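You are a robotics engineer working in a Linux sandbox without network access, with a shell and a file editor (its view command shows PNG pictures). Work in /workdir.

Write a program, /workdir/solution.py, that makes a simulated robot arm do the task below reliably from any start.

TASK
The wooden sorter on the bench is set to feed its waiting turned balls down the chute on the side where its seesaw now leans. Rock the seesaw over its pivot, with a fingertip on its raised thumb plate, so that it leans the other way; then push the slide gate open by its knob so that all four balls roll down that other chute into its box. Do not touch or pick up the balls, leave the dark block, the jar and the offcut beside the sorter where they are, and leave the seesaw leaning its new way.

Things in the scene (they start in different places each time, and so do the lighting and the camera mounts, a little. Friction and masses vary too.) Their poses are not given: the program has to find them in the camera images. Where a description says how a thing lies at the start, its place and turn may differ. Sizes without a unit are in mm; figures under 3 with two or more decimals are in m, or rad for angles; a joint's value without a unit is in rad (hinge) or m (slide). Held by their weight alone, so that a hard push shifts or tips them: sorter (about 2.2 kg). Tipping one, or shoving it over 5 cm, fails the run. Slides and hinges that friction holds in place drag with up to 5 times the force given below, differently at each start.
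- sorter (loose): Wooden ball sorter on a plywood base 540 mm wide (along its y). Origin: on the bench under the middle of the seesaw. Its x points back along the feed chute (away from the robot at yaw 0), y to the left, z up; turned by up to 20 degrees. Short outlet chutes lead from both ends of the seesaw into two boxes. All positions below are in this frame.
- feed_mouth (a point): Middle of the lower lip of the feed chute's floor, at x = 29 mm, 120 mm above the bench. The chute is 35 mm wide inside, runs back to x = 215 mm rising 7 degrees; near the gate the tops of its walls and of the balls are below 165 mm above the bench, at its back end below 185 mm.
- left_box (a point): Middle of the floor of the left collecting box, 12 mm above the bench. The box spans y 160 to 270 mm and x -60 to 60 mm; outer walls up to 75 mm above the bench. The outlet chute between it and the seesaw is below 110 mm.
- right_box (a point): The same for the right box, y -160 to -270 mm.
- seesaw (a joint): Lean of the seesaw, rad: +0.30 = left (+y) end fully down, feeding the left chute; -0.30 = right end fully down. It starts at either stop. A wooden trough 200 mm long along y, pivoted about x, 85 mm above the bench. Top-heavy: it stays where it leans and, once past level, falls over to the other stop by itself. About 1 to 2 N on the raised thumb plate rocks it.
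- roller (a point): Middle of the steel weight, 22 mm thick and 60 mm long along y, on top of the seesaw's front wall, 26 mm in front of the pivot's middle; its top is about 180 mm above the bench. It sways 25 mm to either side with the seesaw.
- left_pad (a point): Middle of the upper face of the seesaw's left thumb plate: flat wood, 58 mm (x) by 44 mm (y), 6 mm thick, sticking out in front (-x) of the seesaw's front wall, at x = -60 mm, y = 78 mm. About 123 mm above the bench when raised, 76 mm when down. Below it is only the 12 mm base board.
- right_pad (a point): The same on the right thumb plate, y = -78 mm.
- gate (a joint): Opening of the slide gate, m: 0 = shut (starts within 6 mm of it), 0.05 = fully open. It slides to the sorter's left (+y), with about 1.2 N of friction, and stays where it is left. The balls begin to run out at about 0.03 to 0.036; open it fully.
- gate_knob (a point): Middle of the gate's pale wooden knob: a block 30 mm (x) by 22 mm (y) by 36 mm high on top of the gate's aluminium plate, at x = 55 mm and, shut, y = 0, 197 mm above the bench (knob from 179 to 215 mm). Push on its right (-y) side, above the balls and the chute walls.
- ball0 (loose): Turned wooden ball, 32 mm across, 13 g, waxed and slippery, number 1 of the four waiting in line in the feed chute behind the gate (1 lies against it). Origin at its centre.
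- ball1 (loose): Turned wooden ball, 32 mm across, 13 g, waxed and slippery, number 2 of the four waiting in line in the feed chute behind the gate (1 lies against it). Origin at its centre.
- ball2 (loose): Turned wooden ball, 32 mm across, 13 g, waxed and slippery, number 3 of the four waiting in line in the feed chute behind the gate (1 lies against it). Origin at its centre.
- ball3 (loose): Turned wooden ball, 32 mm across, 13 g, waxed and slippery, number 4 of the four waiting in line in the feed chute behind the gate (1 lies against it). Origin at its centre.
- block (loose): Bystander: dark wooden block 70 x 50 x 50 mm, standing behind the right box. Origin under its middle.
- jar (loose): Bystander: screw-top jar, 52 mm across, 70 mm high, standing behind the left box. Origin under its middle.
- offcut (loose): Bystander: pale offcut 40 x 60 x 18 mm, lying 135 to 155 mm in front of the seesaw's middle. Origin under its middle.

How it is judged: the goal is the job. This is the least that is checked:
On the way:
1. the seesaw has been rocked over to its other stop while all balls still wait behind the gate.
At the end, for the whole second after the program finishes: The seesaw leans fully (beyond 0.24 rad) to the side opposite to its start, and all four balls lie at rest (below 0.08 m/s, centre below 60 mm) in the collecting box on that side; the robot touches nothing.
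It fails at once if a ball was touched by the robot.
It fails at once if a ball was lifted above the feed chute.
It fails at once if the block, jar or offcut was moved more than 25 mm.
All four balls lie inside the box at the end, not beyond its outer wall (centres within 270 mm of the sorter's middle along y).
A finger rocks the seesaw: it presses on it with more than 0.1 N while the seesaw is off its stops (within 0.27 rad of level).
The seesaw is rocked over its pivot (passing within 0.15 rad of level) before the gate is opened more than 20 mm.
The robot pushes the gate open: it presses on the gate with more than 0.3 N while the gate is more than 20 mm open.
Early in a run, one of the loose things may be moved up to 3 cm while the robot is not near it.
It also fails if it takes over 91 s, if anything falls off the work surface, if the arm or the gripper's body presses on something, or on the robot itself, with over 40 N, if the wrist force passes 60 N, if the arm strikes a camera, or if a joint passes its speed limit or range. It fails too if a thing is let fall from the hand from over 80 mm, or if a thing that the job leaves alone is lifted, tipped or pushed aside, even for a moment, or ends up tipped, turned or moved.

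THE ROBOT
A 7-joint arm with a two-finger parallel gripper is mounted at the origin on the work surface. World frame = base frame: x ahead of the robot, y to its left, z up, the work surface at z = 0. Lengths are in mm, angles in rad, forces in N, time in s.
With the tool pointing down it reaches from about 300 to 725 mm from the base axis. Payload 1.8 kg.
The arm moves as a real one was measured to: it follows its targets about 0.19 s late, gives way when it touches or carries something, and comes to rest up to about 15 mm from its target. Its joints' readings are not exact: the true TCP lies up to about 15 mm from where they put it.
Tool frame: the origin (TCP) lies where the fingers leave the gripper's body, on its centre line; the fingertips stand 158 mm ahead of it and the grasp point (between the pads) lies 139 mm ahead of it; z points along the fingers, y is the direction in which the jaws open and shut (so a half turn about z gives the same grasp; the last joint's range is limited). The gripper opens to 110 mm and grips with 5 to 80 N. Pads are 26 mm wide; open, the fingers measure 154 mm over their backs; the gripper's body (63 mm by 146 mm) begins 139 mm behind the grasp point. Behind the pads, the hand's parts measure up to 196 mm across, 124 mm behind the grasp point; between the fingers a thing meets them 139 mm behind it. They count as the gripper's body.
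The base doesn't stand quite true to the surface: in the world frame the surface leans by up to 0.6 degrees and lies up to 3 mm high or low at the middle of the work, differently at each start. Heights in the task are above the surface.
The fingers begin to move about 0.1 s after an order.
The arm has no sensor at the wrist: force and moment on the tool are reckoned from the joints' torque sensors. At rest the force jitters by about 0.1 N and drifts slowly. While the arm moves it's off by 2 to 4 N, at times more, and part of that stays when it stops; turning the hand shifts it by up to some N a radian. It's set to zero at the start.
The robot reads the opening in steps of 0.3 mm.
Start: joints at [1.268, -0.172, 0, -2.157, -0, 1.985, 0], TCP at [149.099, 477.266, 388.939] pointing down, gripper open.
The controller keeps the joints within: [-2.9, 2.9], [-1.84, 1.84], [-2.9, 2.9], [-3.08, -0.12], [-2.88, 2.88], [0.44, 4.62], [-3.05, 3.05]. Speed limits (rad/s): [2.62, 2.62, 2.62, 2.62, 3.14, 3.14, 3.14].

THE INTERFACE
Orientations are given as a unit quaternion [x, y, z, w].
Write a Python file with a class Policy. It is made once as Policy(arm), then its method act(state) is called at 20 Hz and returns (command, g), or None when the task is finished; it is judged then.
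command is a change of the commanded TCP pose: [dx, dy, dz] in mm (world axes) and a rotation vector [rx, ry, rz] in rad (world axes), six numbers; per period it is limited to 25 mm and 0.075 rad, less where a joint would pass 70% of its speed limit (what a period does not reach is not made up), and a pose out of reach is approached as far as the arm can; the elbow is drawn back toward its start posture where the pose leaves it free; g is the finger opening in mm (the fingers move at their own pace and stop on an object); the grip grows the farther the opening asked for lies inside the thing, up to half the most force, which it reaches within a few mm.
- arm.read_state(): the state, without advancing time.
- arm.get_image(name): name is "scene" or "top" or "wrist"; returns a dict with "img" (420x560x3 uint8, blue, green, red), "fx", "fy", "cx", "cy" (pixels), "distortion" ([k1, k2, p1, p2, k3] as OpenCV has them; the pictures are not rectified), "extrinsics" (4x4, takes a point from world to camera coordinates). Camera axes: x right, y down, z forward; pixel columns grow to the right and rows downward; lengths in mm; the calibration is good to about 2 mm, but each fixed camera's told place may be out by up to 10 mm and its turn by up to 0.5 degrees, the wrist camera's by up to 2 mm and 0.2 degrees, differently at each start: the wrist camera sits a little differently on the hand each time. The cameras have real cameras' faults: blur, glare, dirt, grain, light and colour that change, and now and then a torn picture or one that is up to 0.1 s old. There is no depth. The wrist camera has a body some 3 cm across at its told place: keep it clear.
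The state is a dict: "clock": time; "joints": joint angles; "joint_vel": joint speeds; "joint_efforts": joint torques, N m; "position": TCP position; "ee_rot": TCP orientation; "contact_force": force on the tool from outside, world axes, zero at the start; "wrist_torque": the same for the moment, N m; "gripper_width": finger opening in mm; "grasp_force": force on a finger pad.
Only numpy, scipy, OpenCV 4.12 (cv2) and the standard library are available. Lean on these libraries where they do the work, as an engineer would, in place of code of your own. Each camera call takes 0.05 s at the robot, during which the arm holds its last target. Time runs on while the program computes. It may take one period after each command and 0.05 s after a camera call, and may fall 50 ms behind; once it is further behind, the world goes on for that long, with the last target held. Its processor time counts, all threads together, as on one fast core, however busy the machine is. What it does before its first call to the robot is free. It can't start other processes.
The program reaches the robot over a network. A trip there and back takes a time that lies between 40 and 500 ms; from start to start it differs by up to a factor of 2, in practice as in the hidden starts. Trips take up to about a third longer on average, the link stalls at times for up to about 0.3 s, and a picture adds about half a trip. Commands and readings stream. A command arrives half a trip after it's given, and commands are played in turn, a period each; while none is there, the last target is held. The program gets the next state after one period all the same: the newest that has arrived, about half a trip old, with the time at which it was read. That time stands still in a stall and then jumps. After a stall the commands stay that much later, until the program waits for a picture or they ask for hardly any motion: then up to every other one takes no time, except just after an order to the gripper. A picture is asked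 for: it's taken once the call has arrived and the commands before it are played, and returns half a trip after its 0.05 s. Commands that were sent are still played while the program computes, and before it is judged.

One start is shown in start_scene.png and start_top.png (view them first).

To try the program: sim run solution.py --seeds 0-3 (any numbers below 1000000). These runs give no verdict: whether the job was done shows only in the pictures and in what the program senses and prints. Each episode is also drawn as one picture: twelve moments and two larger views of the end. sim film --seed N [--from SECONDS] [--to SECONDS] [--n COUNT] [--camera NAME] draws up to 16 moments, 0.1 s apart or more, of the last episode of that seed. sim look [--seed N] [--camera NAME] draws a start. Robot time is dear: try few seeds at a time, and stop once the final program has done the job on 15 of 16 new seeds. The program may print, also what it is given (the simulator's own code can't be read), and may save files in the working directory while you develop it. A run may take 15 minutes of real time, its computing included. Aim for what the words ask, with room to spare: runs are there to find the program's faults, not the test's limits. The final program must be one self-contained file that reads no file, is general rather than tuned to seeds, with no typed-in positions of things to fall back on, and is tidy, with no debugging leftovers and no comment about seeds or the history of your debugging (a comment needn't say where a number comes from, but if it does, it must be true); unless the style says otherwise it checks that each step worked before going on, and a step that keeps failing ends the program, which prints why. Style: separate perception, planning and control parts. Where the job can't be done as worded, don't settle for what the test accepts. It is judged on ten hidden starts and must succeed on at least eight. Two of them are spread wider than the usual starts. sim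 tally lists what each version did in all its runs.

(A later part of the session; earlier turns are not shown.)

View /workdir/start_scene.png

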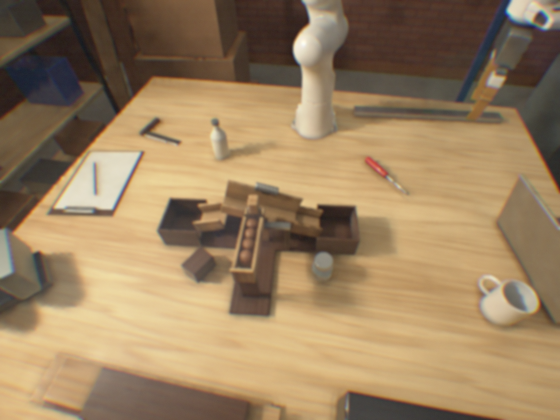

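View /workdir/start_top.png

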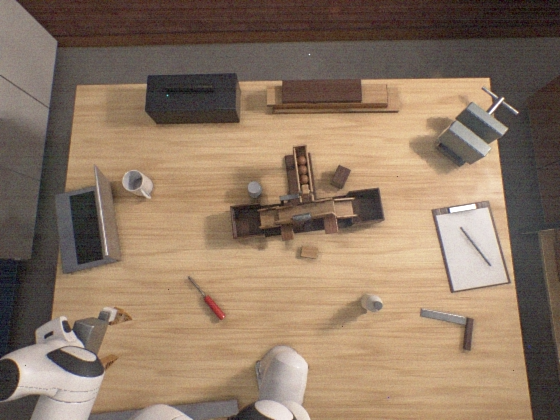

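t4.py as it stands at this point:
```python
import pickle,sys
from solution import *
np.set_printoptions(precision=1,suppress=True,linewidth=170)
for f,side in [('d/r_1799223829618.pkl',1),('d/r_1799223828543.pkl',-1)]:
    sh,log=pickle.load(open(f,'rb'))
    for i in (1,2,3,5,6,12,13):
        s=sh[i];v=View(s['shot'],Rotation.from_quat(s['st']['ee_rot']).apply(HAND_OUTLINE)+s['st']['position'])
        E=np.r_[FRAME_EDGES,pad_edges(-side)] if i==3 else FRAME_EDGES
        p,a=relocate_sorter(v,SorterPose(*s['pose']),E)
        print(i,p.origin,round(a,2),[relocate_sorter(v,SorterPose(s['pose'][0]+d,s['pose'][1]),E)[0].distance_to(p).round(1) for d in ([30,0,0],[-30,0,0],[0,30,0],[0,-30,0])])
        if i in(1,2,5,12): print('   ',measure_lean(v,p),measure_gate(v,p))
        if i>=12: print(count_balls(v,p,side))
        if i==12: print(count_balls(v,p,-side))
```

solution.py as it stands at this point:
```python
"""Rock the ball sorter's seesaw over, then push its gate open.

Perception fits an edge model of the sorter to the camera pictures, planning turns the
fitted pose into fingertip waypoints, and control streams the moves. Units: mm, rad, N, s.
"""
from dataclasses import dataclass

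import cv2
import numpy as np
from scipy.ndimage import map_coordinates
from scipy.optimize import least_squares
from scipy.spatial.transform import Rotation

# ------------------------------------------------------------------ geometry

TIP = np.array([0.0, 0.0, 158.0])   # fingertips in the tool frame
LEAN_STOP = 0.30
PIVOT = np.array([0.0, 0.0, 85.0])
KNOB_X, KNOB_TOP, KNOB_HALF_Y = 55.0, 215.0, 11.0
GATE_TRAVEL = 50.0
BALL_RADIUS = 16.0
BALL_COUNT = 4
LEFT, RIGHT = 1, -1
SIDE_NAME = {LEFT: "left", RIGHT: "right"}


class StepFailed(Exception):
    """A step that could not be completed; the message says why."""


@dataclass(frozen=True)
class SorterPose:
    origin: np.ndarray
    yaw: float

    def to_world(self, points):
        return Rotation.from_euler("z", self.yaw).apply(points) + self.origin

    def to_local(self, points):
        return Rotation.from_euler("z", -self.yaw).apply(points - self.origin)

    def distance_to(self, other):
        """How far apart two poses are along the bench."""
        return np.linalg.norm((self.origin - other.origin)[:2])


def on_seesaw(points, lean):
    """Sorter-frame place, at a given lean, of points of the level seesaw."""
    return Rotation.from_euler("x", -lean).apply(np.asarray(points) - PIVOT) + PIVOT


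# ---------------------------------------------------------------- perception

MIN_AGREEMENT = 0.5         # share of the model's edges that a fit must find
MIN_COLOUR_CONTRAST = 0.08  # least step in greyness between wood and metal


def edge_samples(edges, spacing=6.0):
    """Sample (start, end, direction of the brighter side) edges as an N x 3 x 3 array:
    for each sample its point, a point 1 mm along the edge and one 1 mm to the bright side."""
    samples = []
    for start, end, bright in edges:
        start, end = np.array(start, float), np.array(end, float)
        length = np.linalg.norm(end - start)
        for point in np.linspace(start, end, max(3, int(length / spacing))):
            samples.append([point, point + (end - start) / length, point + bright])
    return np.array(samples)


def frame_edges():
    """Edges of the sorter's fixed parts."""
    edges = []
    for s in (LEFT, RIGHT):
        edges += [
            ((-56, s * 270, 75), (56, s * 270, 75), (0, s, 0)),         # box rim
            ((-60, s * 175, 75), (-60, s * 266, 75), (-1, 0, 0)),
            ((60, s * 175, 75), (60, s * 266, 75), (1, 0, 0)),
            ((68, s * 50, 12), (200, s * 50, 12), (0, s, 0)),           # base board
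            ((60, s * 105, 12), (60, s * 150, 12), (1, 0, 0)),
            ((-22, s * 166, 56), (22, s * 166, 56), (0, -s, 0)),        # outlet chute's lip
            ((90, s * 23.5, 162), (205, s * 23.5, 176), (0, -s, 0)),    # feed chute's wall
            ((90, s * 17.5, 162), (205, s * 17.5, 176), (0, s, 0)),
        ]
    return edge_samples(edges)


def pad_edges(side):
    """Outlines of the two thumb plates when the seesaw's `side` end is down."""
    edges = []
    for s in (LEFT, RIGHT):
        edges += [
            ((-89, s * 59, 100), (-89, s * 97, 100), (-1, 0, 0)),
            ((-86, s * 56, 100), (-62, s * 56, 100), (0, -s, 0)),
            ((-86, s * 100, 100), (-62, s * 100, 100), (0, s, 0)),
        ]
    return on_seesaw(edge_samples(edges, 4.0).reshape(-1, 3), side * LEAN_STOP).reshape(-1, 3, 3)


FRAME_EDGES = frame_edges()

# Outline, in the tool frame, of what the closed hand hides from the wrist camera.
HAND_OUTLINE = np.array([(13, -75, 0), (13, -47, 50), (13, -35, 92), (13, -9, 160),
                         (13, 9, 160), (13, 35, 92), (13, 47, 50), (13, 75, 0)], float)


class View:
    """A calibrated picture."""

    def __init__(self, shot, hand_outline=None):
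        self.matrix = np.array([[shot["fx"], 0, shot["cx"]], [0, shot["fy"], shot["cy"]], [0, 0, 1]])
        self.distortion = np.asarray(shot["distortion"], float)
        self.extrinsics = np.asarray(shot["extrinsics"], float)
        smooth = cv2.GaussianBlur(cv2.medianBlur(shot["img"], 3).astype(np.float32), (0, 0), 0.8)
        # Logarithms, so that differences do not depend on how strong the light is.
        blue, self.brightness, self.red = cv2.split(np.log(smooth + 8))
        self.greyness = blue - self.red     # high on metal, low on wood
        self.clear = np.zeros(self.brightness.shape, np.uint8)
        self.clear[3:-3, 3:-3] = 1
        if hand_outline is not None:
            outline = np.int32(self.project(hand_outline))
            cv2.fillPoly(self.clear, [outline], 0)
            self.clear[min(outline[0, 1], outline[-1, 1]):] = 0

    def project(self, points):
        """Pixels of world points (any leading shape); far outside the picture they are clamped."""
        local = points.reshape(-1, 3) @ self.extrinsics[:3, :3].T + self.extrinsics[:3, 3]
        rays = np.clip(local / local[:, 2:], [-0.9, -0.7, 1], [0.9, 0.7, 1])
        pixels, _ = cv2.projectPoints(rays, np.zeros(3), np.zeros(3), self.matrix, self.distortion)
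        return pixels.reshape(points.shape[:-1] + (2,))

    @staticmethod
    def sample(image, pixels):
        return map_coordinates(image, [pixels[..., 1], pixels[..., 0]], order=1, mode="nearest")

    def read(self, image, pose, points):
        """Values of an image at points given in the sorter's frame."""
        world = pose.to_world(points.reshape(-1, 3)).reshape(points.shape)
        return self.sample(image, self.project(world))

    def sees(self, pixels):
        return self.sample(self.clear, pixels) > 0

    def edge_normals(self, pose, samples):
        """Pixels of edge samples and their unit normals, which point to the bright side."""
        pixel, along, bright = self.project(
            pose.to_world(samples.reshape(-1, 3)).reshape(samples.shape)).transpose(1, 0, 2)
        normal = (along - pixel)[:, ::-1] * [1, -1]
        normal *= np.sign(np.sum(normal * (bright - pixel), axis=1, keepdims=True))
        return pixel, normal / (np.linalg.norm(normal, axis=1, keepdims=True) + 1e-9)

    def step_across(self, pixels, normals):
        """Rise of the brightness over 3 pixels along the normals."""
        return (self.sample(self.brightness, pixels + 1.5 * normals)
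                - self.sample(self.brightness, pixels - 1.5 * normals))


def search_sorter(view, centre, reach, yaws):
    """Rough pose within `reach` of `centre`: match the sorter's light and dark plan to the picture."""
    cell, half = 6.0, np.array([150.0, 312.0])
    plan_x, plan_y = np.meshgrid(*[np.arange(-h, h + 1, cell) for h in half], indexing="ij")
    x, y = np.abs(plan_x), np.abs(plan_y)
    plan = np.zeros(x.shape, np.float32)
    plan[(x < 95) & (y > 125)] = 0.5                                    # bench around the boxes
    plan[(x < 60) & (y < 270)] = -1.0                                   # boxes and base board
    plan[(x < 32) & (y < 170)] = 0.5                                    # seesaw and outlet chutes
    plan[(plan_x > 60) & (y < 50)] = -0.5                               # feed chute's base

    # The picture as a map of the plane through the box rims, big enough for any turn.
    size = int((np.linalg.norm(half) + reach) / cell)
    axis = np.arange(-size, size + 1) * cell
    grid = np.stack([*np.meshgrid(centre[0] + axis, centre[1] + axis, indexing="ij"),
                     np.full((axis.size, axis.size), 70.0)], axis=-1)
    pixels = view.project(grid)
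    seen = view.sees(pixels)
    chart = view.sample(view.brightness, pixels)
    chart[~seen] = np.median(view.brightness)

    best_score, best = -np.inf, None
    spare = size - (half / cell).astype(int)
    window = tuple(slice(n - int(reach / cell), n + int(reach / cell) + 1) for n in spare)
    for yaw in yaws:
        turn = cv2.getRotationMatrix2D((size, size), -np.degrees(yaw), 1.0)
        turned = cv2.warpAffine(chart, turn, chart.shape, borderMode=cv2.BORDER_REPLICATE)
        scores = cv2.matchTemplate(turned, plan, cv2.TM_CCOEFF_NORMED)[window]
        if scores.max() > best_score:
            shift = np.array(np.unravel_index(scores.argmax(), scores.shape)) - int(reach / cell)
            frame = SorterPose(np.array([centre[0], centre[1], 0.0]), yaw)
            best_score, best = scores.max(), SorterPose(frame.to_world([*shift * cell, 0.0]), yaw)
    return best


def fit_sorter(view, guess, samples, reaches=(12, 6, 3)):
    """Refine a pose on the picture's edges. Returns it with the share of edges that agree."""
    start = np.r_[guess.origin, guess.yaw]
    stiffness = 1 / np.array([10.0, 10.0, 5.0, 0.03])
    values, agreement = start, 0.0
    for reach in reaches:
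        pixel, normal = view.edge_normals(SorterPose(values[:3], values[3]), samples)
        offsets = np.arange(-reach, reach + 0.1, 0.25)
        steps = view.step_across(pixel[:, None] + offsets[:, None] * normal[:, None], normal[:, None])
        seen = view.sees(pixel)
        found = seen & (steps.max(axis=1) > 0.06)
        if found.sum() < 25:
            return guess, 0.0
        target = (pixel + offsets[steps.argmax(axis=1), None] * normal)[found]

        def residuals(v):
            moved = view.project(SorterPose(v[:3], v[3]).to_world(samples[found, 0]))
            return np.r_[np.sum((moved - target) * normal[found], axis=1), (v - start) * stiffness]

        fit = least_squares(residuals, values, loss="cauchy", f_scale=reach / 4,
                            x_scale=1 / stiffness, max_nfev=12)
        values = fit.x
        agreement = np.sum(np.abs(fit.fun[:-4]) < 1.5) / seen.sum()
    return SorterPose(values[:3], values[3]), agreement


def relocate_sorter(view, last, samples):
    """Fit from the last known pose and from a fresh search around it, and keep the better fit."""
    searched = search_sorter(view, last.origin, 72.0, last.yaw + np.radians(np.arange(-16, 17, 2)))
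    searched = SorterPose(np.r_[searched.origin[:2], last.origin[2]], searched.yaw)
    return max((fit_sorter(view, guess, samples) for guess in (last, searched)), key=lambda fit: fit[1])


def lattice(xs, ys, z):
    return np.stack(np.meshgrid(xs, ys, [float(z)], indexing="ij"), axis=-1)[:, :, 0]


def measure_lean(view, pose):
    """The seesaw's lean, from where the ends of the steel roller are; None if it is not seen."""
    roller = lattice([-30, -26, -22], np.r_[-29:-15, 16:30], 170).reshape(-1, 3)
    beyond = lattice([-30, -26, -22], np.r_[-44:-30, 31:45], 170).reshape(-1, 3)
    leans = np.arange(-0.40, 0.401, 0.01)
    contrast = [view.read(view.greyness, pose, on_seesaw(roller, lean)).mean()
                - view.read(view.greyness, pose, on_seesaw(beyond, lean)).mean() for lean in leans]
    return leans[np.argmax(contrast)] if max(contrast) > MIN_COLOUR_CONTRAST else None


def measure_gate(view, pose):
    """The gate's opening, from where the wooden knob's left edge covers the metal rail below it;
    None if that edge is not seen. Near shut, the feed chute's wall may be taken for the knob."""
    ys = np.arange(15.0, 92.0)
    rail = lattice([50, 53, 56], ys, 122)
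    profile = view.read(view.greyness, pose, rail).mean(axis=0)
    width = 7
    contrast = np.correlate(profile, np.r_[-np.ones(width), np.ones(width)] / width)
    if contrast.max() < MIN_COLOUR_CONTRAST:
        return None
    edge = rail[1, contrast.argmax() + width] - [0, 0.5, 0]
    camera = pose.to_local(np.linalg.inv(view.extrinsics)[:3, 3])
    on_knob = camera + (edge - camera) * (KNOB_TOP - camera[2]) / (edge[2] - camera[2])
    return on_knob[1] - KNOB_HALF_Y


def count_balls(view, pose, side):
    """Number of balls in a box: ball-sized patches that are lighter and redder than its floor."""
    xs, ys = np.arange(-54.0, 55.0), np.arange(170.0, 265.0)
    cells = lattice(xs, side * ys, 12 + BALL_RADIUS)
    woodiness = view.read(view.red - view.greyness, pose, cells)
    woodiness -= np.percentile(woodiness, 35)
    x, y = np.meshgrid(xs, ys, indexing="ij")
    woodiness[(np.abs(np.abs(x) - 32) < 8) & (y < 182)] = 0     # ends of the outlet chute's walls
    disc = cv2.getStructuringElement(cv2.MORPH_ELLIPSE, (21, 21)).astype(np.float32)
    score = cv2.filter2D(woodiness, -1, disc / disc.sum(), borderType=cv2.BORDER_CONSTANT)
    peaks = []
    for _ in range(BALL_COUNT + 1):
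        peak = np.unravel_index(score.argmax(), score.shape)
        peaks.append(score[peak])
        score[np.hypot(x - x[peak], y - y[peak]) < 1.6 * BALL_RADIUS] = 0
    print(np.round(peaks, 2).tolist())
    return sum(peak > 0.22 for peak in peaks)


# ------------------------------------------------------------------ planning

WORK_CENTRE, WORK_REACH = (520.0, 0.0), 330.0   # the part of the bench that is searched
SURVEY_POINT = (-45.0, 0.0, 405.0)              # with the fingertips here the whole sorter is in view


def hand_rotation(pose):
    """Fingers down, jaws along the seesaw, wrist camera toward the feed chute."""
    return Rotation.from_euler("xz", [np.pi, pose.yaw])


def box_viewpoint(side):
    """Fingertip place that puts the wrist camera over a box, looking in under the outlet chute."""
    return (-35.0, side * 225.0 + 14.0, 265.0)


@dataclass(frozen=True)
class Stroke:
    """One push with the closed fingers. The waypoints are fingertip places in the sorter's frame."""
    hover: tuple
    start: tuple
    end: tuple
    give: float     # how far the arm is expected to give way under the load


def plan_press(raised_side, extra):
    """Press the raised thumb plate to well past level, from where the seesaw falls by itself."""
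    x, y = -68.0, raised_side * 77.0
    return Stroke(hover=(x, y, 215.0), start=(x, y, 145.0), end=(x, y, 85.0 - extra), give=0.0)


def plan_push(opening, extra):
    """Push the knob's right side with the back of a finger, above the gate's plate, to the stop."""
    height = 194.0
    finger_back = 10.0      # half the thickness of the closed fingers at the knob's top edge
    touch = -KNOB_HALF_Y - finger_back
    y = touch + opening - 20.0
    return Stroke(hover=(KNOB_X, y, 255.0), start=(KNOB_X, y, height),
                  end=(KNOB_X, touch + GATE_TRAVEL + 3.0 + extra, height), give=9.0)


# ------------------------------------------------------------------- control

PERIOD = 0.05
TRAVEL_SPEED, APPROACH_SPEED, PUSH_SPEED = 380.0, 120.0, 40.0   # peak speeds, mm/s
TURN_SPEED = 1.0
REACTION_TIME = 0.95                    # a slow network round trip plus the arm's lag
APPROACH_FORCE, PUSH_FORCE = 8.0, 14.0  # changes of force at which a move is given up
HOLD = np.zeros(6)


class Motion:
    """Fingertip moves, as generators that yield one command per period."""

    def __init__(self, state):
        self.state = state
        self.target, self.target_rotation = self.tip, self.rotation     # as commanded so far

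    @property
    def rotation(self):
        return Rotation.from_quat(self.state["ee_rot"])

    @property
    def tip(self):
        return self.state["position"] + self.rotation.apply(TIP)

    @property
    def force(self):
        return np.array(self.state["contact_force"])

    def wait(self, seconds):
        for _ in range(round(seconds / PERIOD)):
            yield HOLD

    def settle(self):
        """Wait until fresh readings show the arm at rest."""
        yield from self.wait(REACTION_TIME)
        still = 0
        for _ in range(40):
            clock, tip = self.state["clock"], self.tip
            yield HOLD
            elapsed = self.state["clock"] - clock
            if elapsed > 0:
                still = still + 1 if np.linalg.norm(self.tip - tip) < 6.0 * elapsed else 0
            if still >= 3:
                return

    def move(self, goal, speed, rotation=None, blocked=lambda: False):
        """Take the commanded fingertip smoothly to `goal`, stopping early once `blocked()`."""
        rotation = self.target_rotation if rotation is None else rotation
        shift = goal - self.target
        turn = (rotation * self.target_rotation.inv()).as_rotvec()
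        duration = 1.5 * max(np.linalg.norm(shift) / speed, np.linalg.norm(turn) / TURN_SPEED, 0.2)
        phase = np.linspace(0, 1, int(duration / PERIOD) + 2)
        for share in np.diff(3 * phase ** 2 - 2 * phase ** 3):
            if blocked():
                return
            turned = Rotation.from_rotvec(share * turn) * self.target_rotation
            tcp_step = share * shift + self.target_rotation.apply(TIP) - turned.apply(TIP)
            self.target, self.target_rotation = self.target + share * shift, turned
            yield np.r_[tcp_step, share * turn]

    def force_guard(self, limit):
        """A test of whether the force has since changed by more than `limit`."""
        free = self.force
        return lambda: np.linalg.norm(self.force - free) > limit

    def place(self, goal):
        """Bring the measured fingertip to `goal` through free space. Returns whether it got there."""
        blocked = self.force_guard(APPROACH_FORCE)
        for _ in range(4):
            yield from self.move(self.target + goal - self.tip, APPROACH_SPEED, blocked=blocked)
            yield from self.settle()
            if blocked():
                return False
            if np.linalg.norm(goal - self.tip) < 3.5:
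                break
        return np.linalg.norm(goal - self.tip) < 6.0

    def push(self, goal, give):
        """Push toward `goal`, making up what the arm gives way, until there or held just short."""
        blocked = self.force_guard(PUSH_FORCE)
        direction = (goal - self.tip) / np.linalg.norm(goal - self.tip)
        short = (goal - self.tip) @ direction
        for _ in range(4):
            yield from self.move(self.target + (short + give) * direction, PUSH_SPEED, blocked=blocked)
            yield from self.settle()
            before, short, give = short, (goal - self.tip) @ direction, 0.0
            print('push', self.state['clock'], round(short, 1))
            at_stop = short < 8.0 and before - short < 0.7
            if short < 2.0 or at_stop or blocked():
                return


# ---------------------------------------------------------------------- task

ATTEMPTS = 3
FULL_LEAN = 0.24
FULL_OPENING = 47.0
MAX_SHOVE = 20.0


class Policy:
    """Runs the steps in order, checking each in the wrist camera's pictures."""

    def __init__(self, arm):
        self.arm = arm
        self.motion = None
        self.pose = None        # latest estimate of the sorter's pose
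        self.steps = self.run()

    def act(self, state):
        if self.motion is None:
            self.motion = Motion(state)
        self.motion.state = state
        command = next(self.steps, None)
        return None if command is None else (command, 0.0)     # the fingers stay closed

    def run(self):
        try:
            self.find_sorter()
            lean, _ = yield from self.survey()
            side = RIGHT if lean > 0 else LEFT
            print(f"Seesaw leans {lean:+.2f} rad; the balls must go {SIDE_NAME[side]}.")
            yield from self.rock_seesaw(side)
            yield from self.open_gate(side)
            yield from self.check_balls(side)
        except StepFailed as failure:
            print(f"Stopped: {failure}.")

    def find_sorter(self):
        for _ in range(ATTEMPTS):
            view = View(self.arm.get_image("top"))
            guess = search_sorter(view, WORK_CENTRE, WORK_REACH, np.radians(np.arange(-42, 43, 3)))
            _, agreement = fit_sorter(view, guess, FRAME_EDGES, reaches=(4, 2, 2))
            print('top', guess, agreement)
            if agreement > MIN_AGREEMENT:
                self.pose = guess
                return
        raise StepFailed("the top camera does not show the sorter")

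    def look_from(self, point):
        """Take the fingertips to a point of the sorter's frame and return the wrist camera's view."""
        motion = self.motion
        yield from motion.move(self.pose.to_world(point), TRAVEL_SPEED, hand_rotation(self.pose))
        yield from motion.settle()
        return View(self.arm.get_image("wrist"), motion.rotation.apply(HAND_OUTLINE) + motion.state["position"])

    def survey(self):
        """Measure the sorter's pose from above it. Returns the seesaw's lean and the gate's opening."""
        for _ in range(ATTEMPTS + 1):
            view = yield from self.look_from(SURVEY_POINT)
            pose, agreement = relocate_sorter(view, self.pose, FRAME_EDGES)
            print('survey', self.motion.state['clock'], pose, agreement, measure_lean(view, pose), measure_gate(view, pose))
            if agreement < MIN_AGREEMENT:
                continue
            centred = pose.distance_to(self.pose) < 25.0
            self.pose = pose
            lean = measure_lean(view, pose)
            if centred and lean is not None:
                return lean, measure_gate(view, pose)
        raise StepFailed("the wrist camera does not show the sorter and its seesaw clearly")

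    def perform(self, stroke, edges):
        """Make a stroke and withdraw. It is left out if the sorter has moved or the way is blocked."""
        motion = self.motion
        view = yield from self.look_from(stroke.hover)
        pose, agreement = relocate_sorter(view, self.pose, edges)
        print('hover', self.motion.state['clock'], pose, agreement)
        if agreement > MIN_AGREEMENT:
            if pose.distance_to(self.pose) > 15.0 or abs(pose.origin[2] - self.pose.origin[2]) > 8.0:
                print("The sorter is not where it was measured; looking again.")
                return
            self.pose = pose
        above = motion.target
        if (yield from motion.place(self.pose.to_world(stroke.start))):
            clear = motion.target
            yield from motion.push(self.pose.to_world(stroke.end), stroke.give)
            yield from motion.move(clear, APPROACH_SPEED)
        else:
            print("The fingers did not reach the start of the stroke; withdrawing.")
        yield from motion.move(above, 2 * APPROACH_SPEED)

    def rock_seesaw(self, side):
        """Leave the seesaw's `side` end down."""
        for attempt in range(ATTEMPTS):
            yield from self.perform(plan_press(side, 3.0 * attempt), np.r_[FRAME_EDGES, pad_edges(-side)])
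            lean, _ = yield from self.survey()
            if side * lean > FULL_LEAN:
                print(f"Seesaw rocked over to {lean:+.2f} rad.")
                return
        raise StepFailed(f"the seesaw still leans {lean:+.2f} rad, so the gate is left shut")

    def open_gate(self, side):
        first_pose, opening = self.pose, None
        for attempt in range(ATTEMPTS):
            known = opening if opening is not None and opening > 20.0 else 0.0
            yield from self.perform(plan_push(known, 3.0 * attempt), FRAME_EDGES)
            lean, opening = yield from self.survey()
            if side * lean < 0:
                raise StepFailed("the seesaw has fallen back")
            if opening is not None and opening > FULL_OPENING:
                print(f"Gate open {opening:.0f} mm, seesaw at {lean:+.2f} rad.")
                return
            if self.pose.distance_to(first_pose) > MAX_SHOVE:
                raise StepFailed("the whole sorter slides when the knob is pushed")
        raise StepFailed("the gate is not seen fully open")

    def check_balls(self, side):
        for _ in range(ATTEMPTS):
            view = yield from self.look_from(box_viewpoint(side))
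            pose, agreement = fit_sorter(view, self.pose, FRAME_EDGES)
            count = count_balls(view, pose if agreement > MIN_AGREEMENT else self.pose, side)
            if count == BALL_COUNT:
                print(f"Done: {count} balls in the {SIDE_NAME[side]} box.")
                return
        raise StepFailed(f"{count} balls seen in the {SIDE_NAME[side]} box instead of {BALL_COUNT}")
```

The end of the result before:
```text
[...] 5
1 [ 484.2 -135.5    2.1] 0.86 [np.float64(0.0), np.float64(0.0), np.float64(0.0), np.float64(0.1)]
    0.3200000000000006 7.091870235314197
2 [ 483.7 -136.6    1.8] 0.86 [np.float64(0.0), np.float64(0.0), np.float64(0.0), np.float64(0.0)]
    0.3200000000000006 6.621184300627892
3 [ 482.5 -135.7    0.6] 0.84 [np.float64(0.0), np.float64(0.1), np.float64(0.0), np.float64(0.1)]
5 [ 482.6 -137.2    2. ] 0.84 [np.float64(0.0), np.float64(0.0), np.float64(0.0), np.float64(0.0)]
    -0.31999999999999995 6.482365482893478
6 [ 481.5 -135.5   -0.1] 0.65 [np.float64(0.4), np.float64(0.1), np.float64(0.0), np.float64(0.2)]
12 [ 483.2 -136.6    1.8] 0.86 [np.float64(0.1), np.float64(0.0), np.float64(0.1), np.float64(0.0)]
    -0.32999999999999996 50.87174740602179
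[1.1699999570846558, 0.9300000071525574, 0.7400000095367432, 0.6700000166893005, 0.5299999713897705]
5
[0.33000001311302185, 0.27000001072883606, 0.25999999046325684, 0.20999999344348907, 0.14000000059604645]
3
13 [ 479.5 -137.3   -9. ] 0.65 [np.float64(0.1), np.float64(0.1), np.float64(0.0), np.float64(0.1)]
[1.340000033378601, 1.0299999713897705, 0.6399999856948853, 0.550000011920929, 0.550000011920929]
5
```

```bash
cd /workdir; cat > t5.py <<'E'
import pickle,sys
from solution import *
ims=[]
for f,side in [('d/r_1799223829618.pkl',1),('d/r_1799223828543.pkl',-1)]:
    sh,log=pickle.load(open(f,'rb'))
    s=sh[13];v=View(s['shot'],Rotation.from_quat(s['st']['ee_rot']).apply(HAND_OUTLINE)+s['st']['position'])
    p,a=fit_sorter(v,SorterPose(*s['pose']),FRAME_EDGES)
    F=3;im=cv2.resize(s['shot']['img'],None,fx=F,fy=F,interpolation=cv2.INTER_CUBIC)
    for q in v.project(p.to_world(FRAME_EDGES[:,0])): cv2.circle(im,tuple(np.int32((q+.5)*F)),2,(0,255,0),-1)
    for q in v.project(p.to_world([(x,side*y,28) for x in(-54,54) for y in (170,264)])): cv2.circle(im,tuple(np.int32((q+.5)*F)),4,(0,0,255),-1)
    row=[im[120:660,500:1100]]
    for m in (v.red,-v.greyness,v.red-v.brightness):
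        m=cv2.resize(m,None,fx=F,fy=F)[120:660,500:1100]
        row.append(cv2.cvtColor(cv2.normalize(m,None,0,255,cv2.NORM_MINMAX).astype('uint8'),cv2.COLOR_GRAY2BGR))
    ims.append(np.hstack(row))
cv2.imwrite('m.png',np.vstack(ims))
E
python3 t5.py
```

View /workdir/m.png

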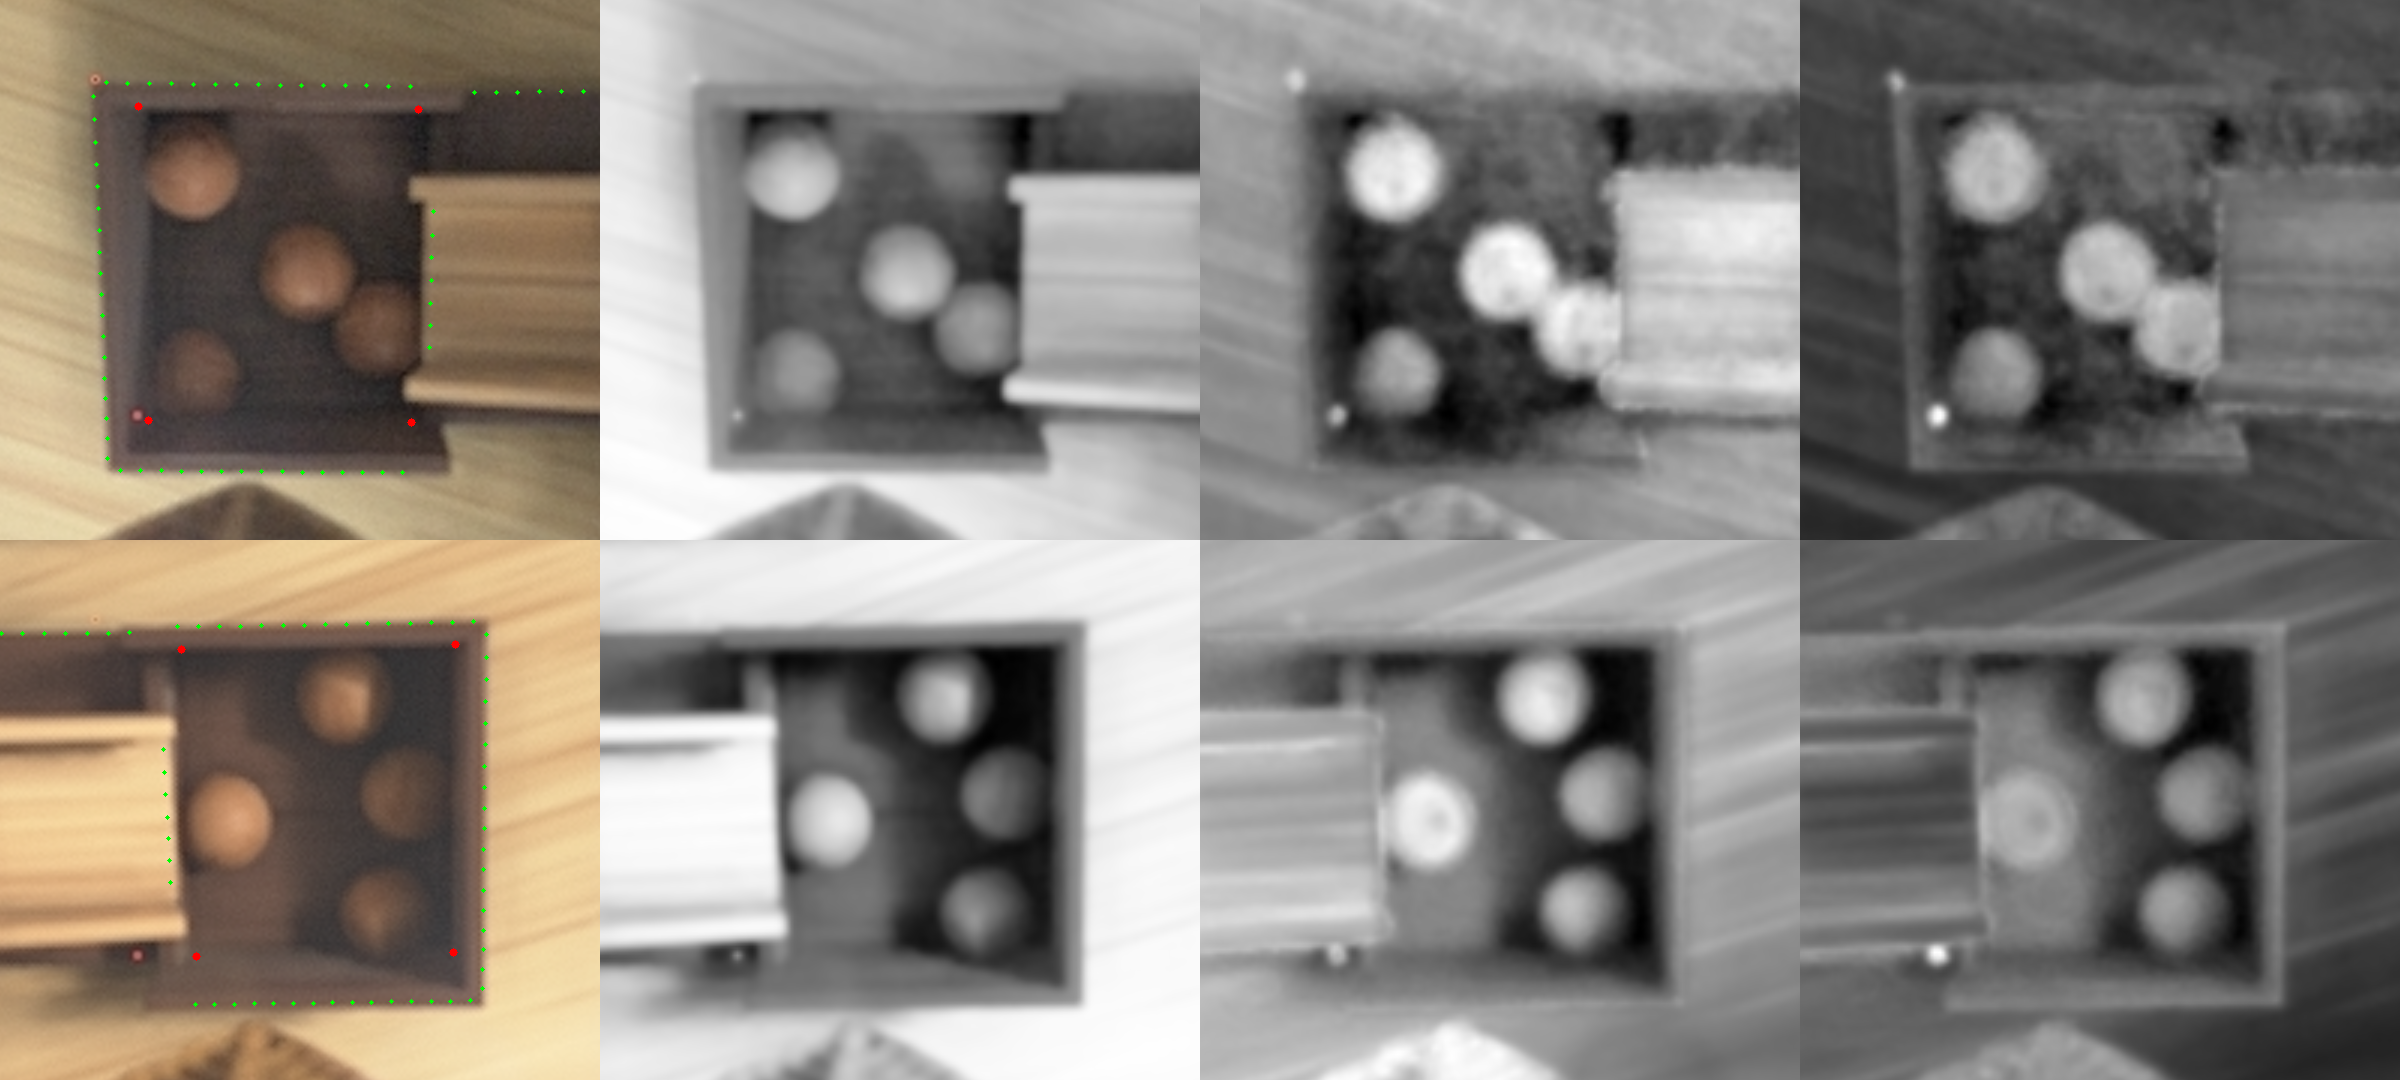

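```bash
cd /workdir; python3 - <<'E'
s=open('solution.py').read()
a=s.index('def count_balls');b=s.index('# ------------------------------------------------------------------ planning')
s=s[:a]+'''def count_balls(view, pose, side):
    """Number of balls in a box: ball-sized discs of a warmer colour than most of their surround."""
    centres = lattice(np.arange(-42.0, 43, 2), side * np.arange(178.0, 253, 2), 12 + BALL_RADIUS).reshape(-1, 3)
    angles = np.linspace(0, 2 * np.pi, 16, endpoint=False)
    spokes = np.c_[np.cos(angles), np.sin(angles), 0 * angles]
    inside, outside = (view.read(view.greyness, pose, centres[:, None] + share * BALL_RADIUS * spokes)
                       for share in (0.7, 1.25))
    score = np.percentile(outside - inside, 40, axis=1)
    count = 0
    peaks = []
    for _ in range(5):
        peaks.append(round(float(score.max()),2)); count += score.max() > MIN_COLOUR_CONTRAST
        score[np.linalg.norm(centres - centres[score.argmax()], axis=1) < 1.5 * BALL_RADIUS] = 0
    print(peaks)
    return count


'''+s[b:]
s=s.replace("(-22, s * 166, 56), (22, s * 166, 56)","(-22, s * 169, 45), (22, s * 169, 45)")
s=s.replace('''    if contrast.max() < MIN_COLOUR_CONTRAST:
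        return None
    edge = rail[1, contrast.argmax() + width] - [0, 0.5, 0]
''','''    peaks, _ = find_peaks(contrast, height=max(MIN_COLOUR_CONTRAST, 0.5 * contrast.max()))
    if not peaks.size:
        return None
    edge = rail[1, peaks[-1] + width] - [0, 0.5, 0]
''')
s=s.replace("from scipy.spatial","from scipy.signal import find_peaks\nfrom scipy.spatial")
s=s.replace('''        blue, self.brightness, self.red = cv2.split(np.log(smooth + 8))
        self.greyness = blue - self.red     # high on metal, low on wood''','''        blue, green, red = cv2.split(np.log(smooth + 8))
        self.brightness = green
        self.greyness = blue - red          # high on metal, low on pale wood''')
s=s.replace("FULL_LEAN = 0.24\n","FULL_LEAN = 0.2     # the top-heavy seesaw cannot rest between this and its stop\n")
open('solution.py','w').write(s)
E
python3 t4.py | cut -c1-60;  cat solution.py dbg.py > dev.py; sim run dev.py --seeds 3-6
```

```text
1 [509.7 165.8   4.5] 0.93 [np.float64(0.0), np.float64(0.0)
    -0.30999999999999994 10.517412646025548
2 [509.9 165.1   4.2] 0.93 [np.float64(0.0), np.float64(0.0)
    -0.29999999999999993 7.300724517657912
3 [506.3 171.1   2.5] 0.81 [np.float64(0.1), np.float64(0.1)
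5 [509.7 165.1   4.4] 0.88 [np.float64(0.0), np.float64(0.0)
    0.35000000000000064 7.854888377719032
6 [507.  166.9   5.7] 0.72 [np.float64(0.0), np.float64(0.0)
12 [509.6 165.4   4.6] 0.92 [np.float64(0.0), np.float64(0.0
    0.35000000000000064 51.83545107643921
[0.28, 0.24, 0.22, 0.08, 0.02]
4
[0.04, 0.02, 0.02, 0.02, 0.02]
0
13 [506.7 171.9   3.6] 0.82 [np.float64(0.0), np.float64(0.1
[0.33, 0.31, 0.19, 0.12, 0.02]
4
1 [ 484.2 -135.4    2.1] 0.86 [np.float64(0.0), np.float64(0
    0.3200000000000006 7.081354539417276
2 [ 483.7 -136.5    1.8] 0.85 [np.float64(0.0), np.float64(0
    0.3100000000000006 5.7890955226255585
3 [ 482.6 -135.6    0.8] 0.86 [np.float64(0.0), np.float64(0
5 [ 482.6 -137.1    1.9] 0.82 [np.float64(0.0), np.float64(0
    -0.31999999999999995 6.463925613688026
6 [ 482.1 -135.2    0.9] 0.67 [np.float64(0.7), np.float64(0
12 [ 483.1 -136.6    1.8] 0.84 [np.float64(0.1), np.float64(
    -0.32999999999999996 50.87113787039536
[0.27, 0.22, 0.22, 0.19, 0.08]
4
[0.04, 0.02, 0.01, 0.01, 0.01]
0
13 [ 480.2 -137.3   -7.5] 0.85 [np.float64(0.0), np.float64(
[0.37, 0.27, 0.24, 0.24, 0.04]
4
seed 3: ran (35.41 s, 0.1 s of it while the program computed)
  peaks (forces smoothed over 0.04 s; joint_speed as a share of its limit): {'wrist_N': 8.48, 'joint_speed': 0.34}
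  printed:
    top SorterPose(origin=array([488.8,  22.4,   0. ]), yaw=np.float64(0.05235987755982989)) 0.8073770491803278
    survey 3.75 SorterPose(origin=array([497.9,  24.5,  -3.5]), yaw=np.float64(0.038864208997243396)) 0.7039473684210527 -0.33999999999999997 None
    Seesaw leans -0.34 rad; the balls must go left.
    hover 6.2583 SorterPose(origin=array([496. ,  28.4,   0.1]), yaw=np.float64(0.05322356976104357)) 0.6914893617021277
    push 12.1417 2.0
    survey 15.475 SorterPose(origin=array([496.8,  23.9,  -3.1]), yaw=np.float64(0.04318049136304785)) 0.6981132075471698 0.3100000000000006 None
    Seesaw rocked over to +0.31 rad.
    hover 18.0 SorterPose(origin=array([499.1,  26.1,  -3.5]), yaw=np.float64(0.04433528069032154)) 0.5480225988700564
    push 25.95 6.6
    push 27.4083 -0.9
    survey 30.8083 SorterPose(origin=array([498.9,  31. ,  -3.2]), yaw=np.float64(0.06186419193190811)) 0.6708860759493671 0.3000000000000006 50.034845229913884
    Gate open 50 mm, seesaw at +0.30 rad.
    [0.13, 0.12, 0.09, 0.09, 0.01]
    Done: 4 balls in the left box.
    d/r_1799224028822.pkl
seed 4: ran (39.27 s, 0.11 s of it while the program computed)
  peaks (forces smoothed over 0.04 s; joint_speed as a share of its limit): {'wrist_N': 9.26, 'joint_speed': 0.39}
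  printed:
    top SorterPose(origin=array([565.8, -33.8,   0. ]), yaw=np.float64(-0.3141592653589793)) 0.8278688524590164
    survey 4.3083 SorterPose(origin=array([583.7, -42.1,   0.7]), yaw=np.float64(-0.3184524965632312)) 0.6986301369863014 0.3100000000000006 7.424307723314328
    Seesaw leans +0.31 rad; the balls must go right.
    hover 7.1833 SorterPose(origin=array([585.2, -40.9,   0.6]), yaw=np.float64(-0.3105420610773547)) 0.7176470588235294
    push 14.775 0.9
    survey 18.2417 SorterPose(origin=array([585.4, -43.5,   0.5]), yaw=np.float64(-0.3096819786740926)) 0.7222222222222222 -0.33999999999999997 5.751525628534132
    Seesaw rocked over to -0.34 rad.
    hover 20.85 SorterPose(origin=array([582.5, -42.1,  -1.6]), yaw=np.float64(-0.3130262099709468)) 0.5300546448087432
    push 29.1167 6.2
    push 30.5667 0.8
    survey 34.1333 SorterPose(origin=array([588.2, -39. ,   0.6]), yaw=np.float64(-0.3067967592988495)) 0.759493670886076 -0.32999999999999996 51.258944090697305
    Gate open 51 mm, seesaw at -0.33 rad.
    [0.14, 0.14, 0.13, 0.11, 0.03]
    Done: 4 balls in the right box.
    d/r_1799224031635.pkl
seed 5: ran (41.34 s, 0.05 s of it while the program computed)
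  peaks (forces smoothed over 0.04 s; joint_speed as a share of its limit): {'wrist_N': 11.51, 'joint_speed': 0.28}
  printed:
    top SorterPose(origin=array([529.1,  95.8,   0. ]), yaw=np.float64(-0.15707963267948966)) 0.7663934426229508
    survey 3.6833 SorterPose(origin=array([542.2,  92.7,   4. ]), yaw=np.float64(-0.16555750784635692)) 0.868421052631579 -0.32999999999999996 5.419583870837691
    Seesaw leans -0.33 rad; the balls must go left.
    hover 6.0583 SorterPose(origin=array([539.6,  97.6,   4.1]), yaw=np.float64(-0.15826768461849994)) 0.7291666666666666
    push 11.9167 2.5
    push 13.375 0.1
    survey 16.6583 SorterPose(origin=array([542.3,  92.3,   4. ]), yaw=np.float64(-0.16680481722520518)) 0.9556962025316456 0.3000000000000006 6.278017024674231
    Seesaw rocked over to +0.30 rad.
    hover 18.9833 SorterPose(origin=array([539.3,  95.3,  -4.2]), yaw=np.float64(-0.17044207360906213)) 0.5136612021857924
    The sorter is not where it was measured; looking again.
    survey 21.225 SorterPose(origin=array([542.2,  92. ,   3.9]), yaw=np.float64(-0.16534703132052525)) 0.8475609756097561 0.3300000000000006 None
    hover 23.4667 SorterPose(origin=array([539.6,  95.3,  -3.9]), yaw=np.float64(-0.17101798462765408)) 0.5217391304347826
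    push 31.5583 11.8
    push 33.0833 1.7
    survey 36.6583 SorterPose(origin=array([545.2, 101.5,   4. ]), yaw=np.float64(-0.1598468552908705)) 0.930379746835443 0.3100000000000006 48.85504973800233
    Gate open 49 mm, seesaw at +0.31 rad.
    [0.23, 0.19, 0.18, 0.12, 0.07]
    Done: 4 balls in the left box.
    d/r_1799224033942.pkl
seed 6: ran (35.53 s, 0.1 s of it while the program computed)
  peaks (forces smoothed over 0.04 s; joint_speed as a share of its limit): {'wrist_N': 5.58, 'joint_speed': 0.38}
  printed:
    top SorterPose(origin=array([512.5,  43. ,   0. ]), yaw=np.float64(-0.10471975511965978)) 0.7786885245901639
    survey 3.7 SorterPose(origin=array([520.2,  41.2,   2.7]), yaw=np.float64(-0.10589963430675856)) 0.5194805194805194 0.3000000000000006 6.297203089817991
    Seesaw leans +0.30 rad; the balls must go right.
    hover 6.6833 SorterPose(origin=array([523.2,  38.3,   7.6]), yaw=np.float64(-0.10515952192332644)) 0.6428571428571429
    push 12.4917 2.2
    push 13.9333 0.2
    survey 17.1583 SorterPose(origin=array([521.2,  39.9,   2.9]), yaw=np.float64(-0.113743982351901)) 0.6181818181818182 -0.36 6.009471043717554
    Seesaw rocked over to -0.36 rad.
    hover 19.6833 SorterPose(origin=array([522.8,  38.5,   9.1]), yaw=np.float64(-0.09861540527569956)) 0.6201117318435754
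    push 26.1417 6.6
    push 27.575 -0.7
    survey 30.95 SorterPose(origin=array([523.7,  37. ,   9.2]), yaw=np.float64(-0.10244141695008943)) 0.7295597484276729 -0.32999999999999996 50.669299364722306
    Gate open 51 mm, seesaw at -0.33 rad.
    [0.32, 0.26, 0.23, 0.22, 0.05]
    Done: 4 balls in the right box.
    d/r_1799224030428.pkl
seed 3 drawn, picture: /workdir/pics/film_8_3.png
seed 4 drawn, picture: /workdir/pics/film_8_4.png
seed 5 drawn, picture: /workdir/pics/film_8_5.png
seed 6 drawn, picture: /workdir/pics/film_8_6.png
4 run
```

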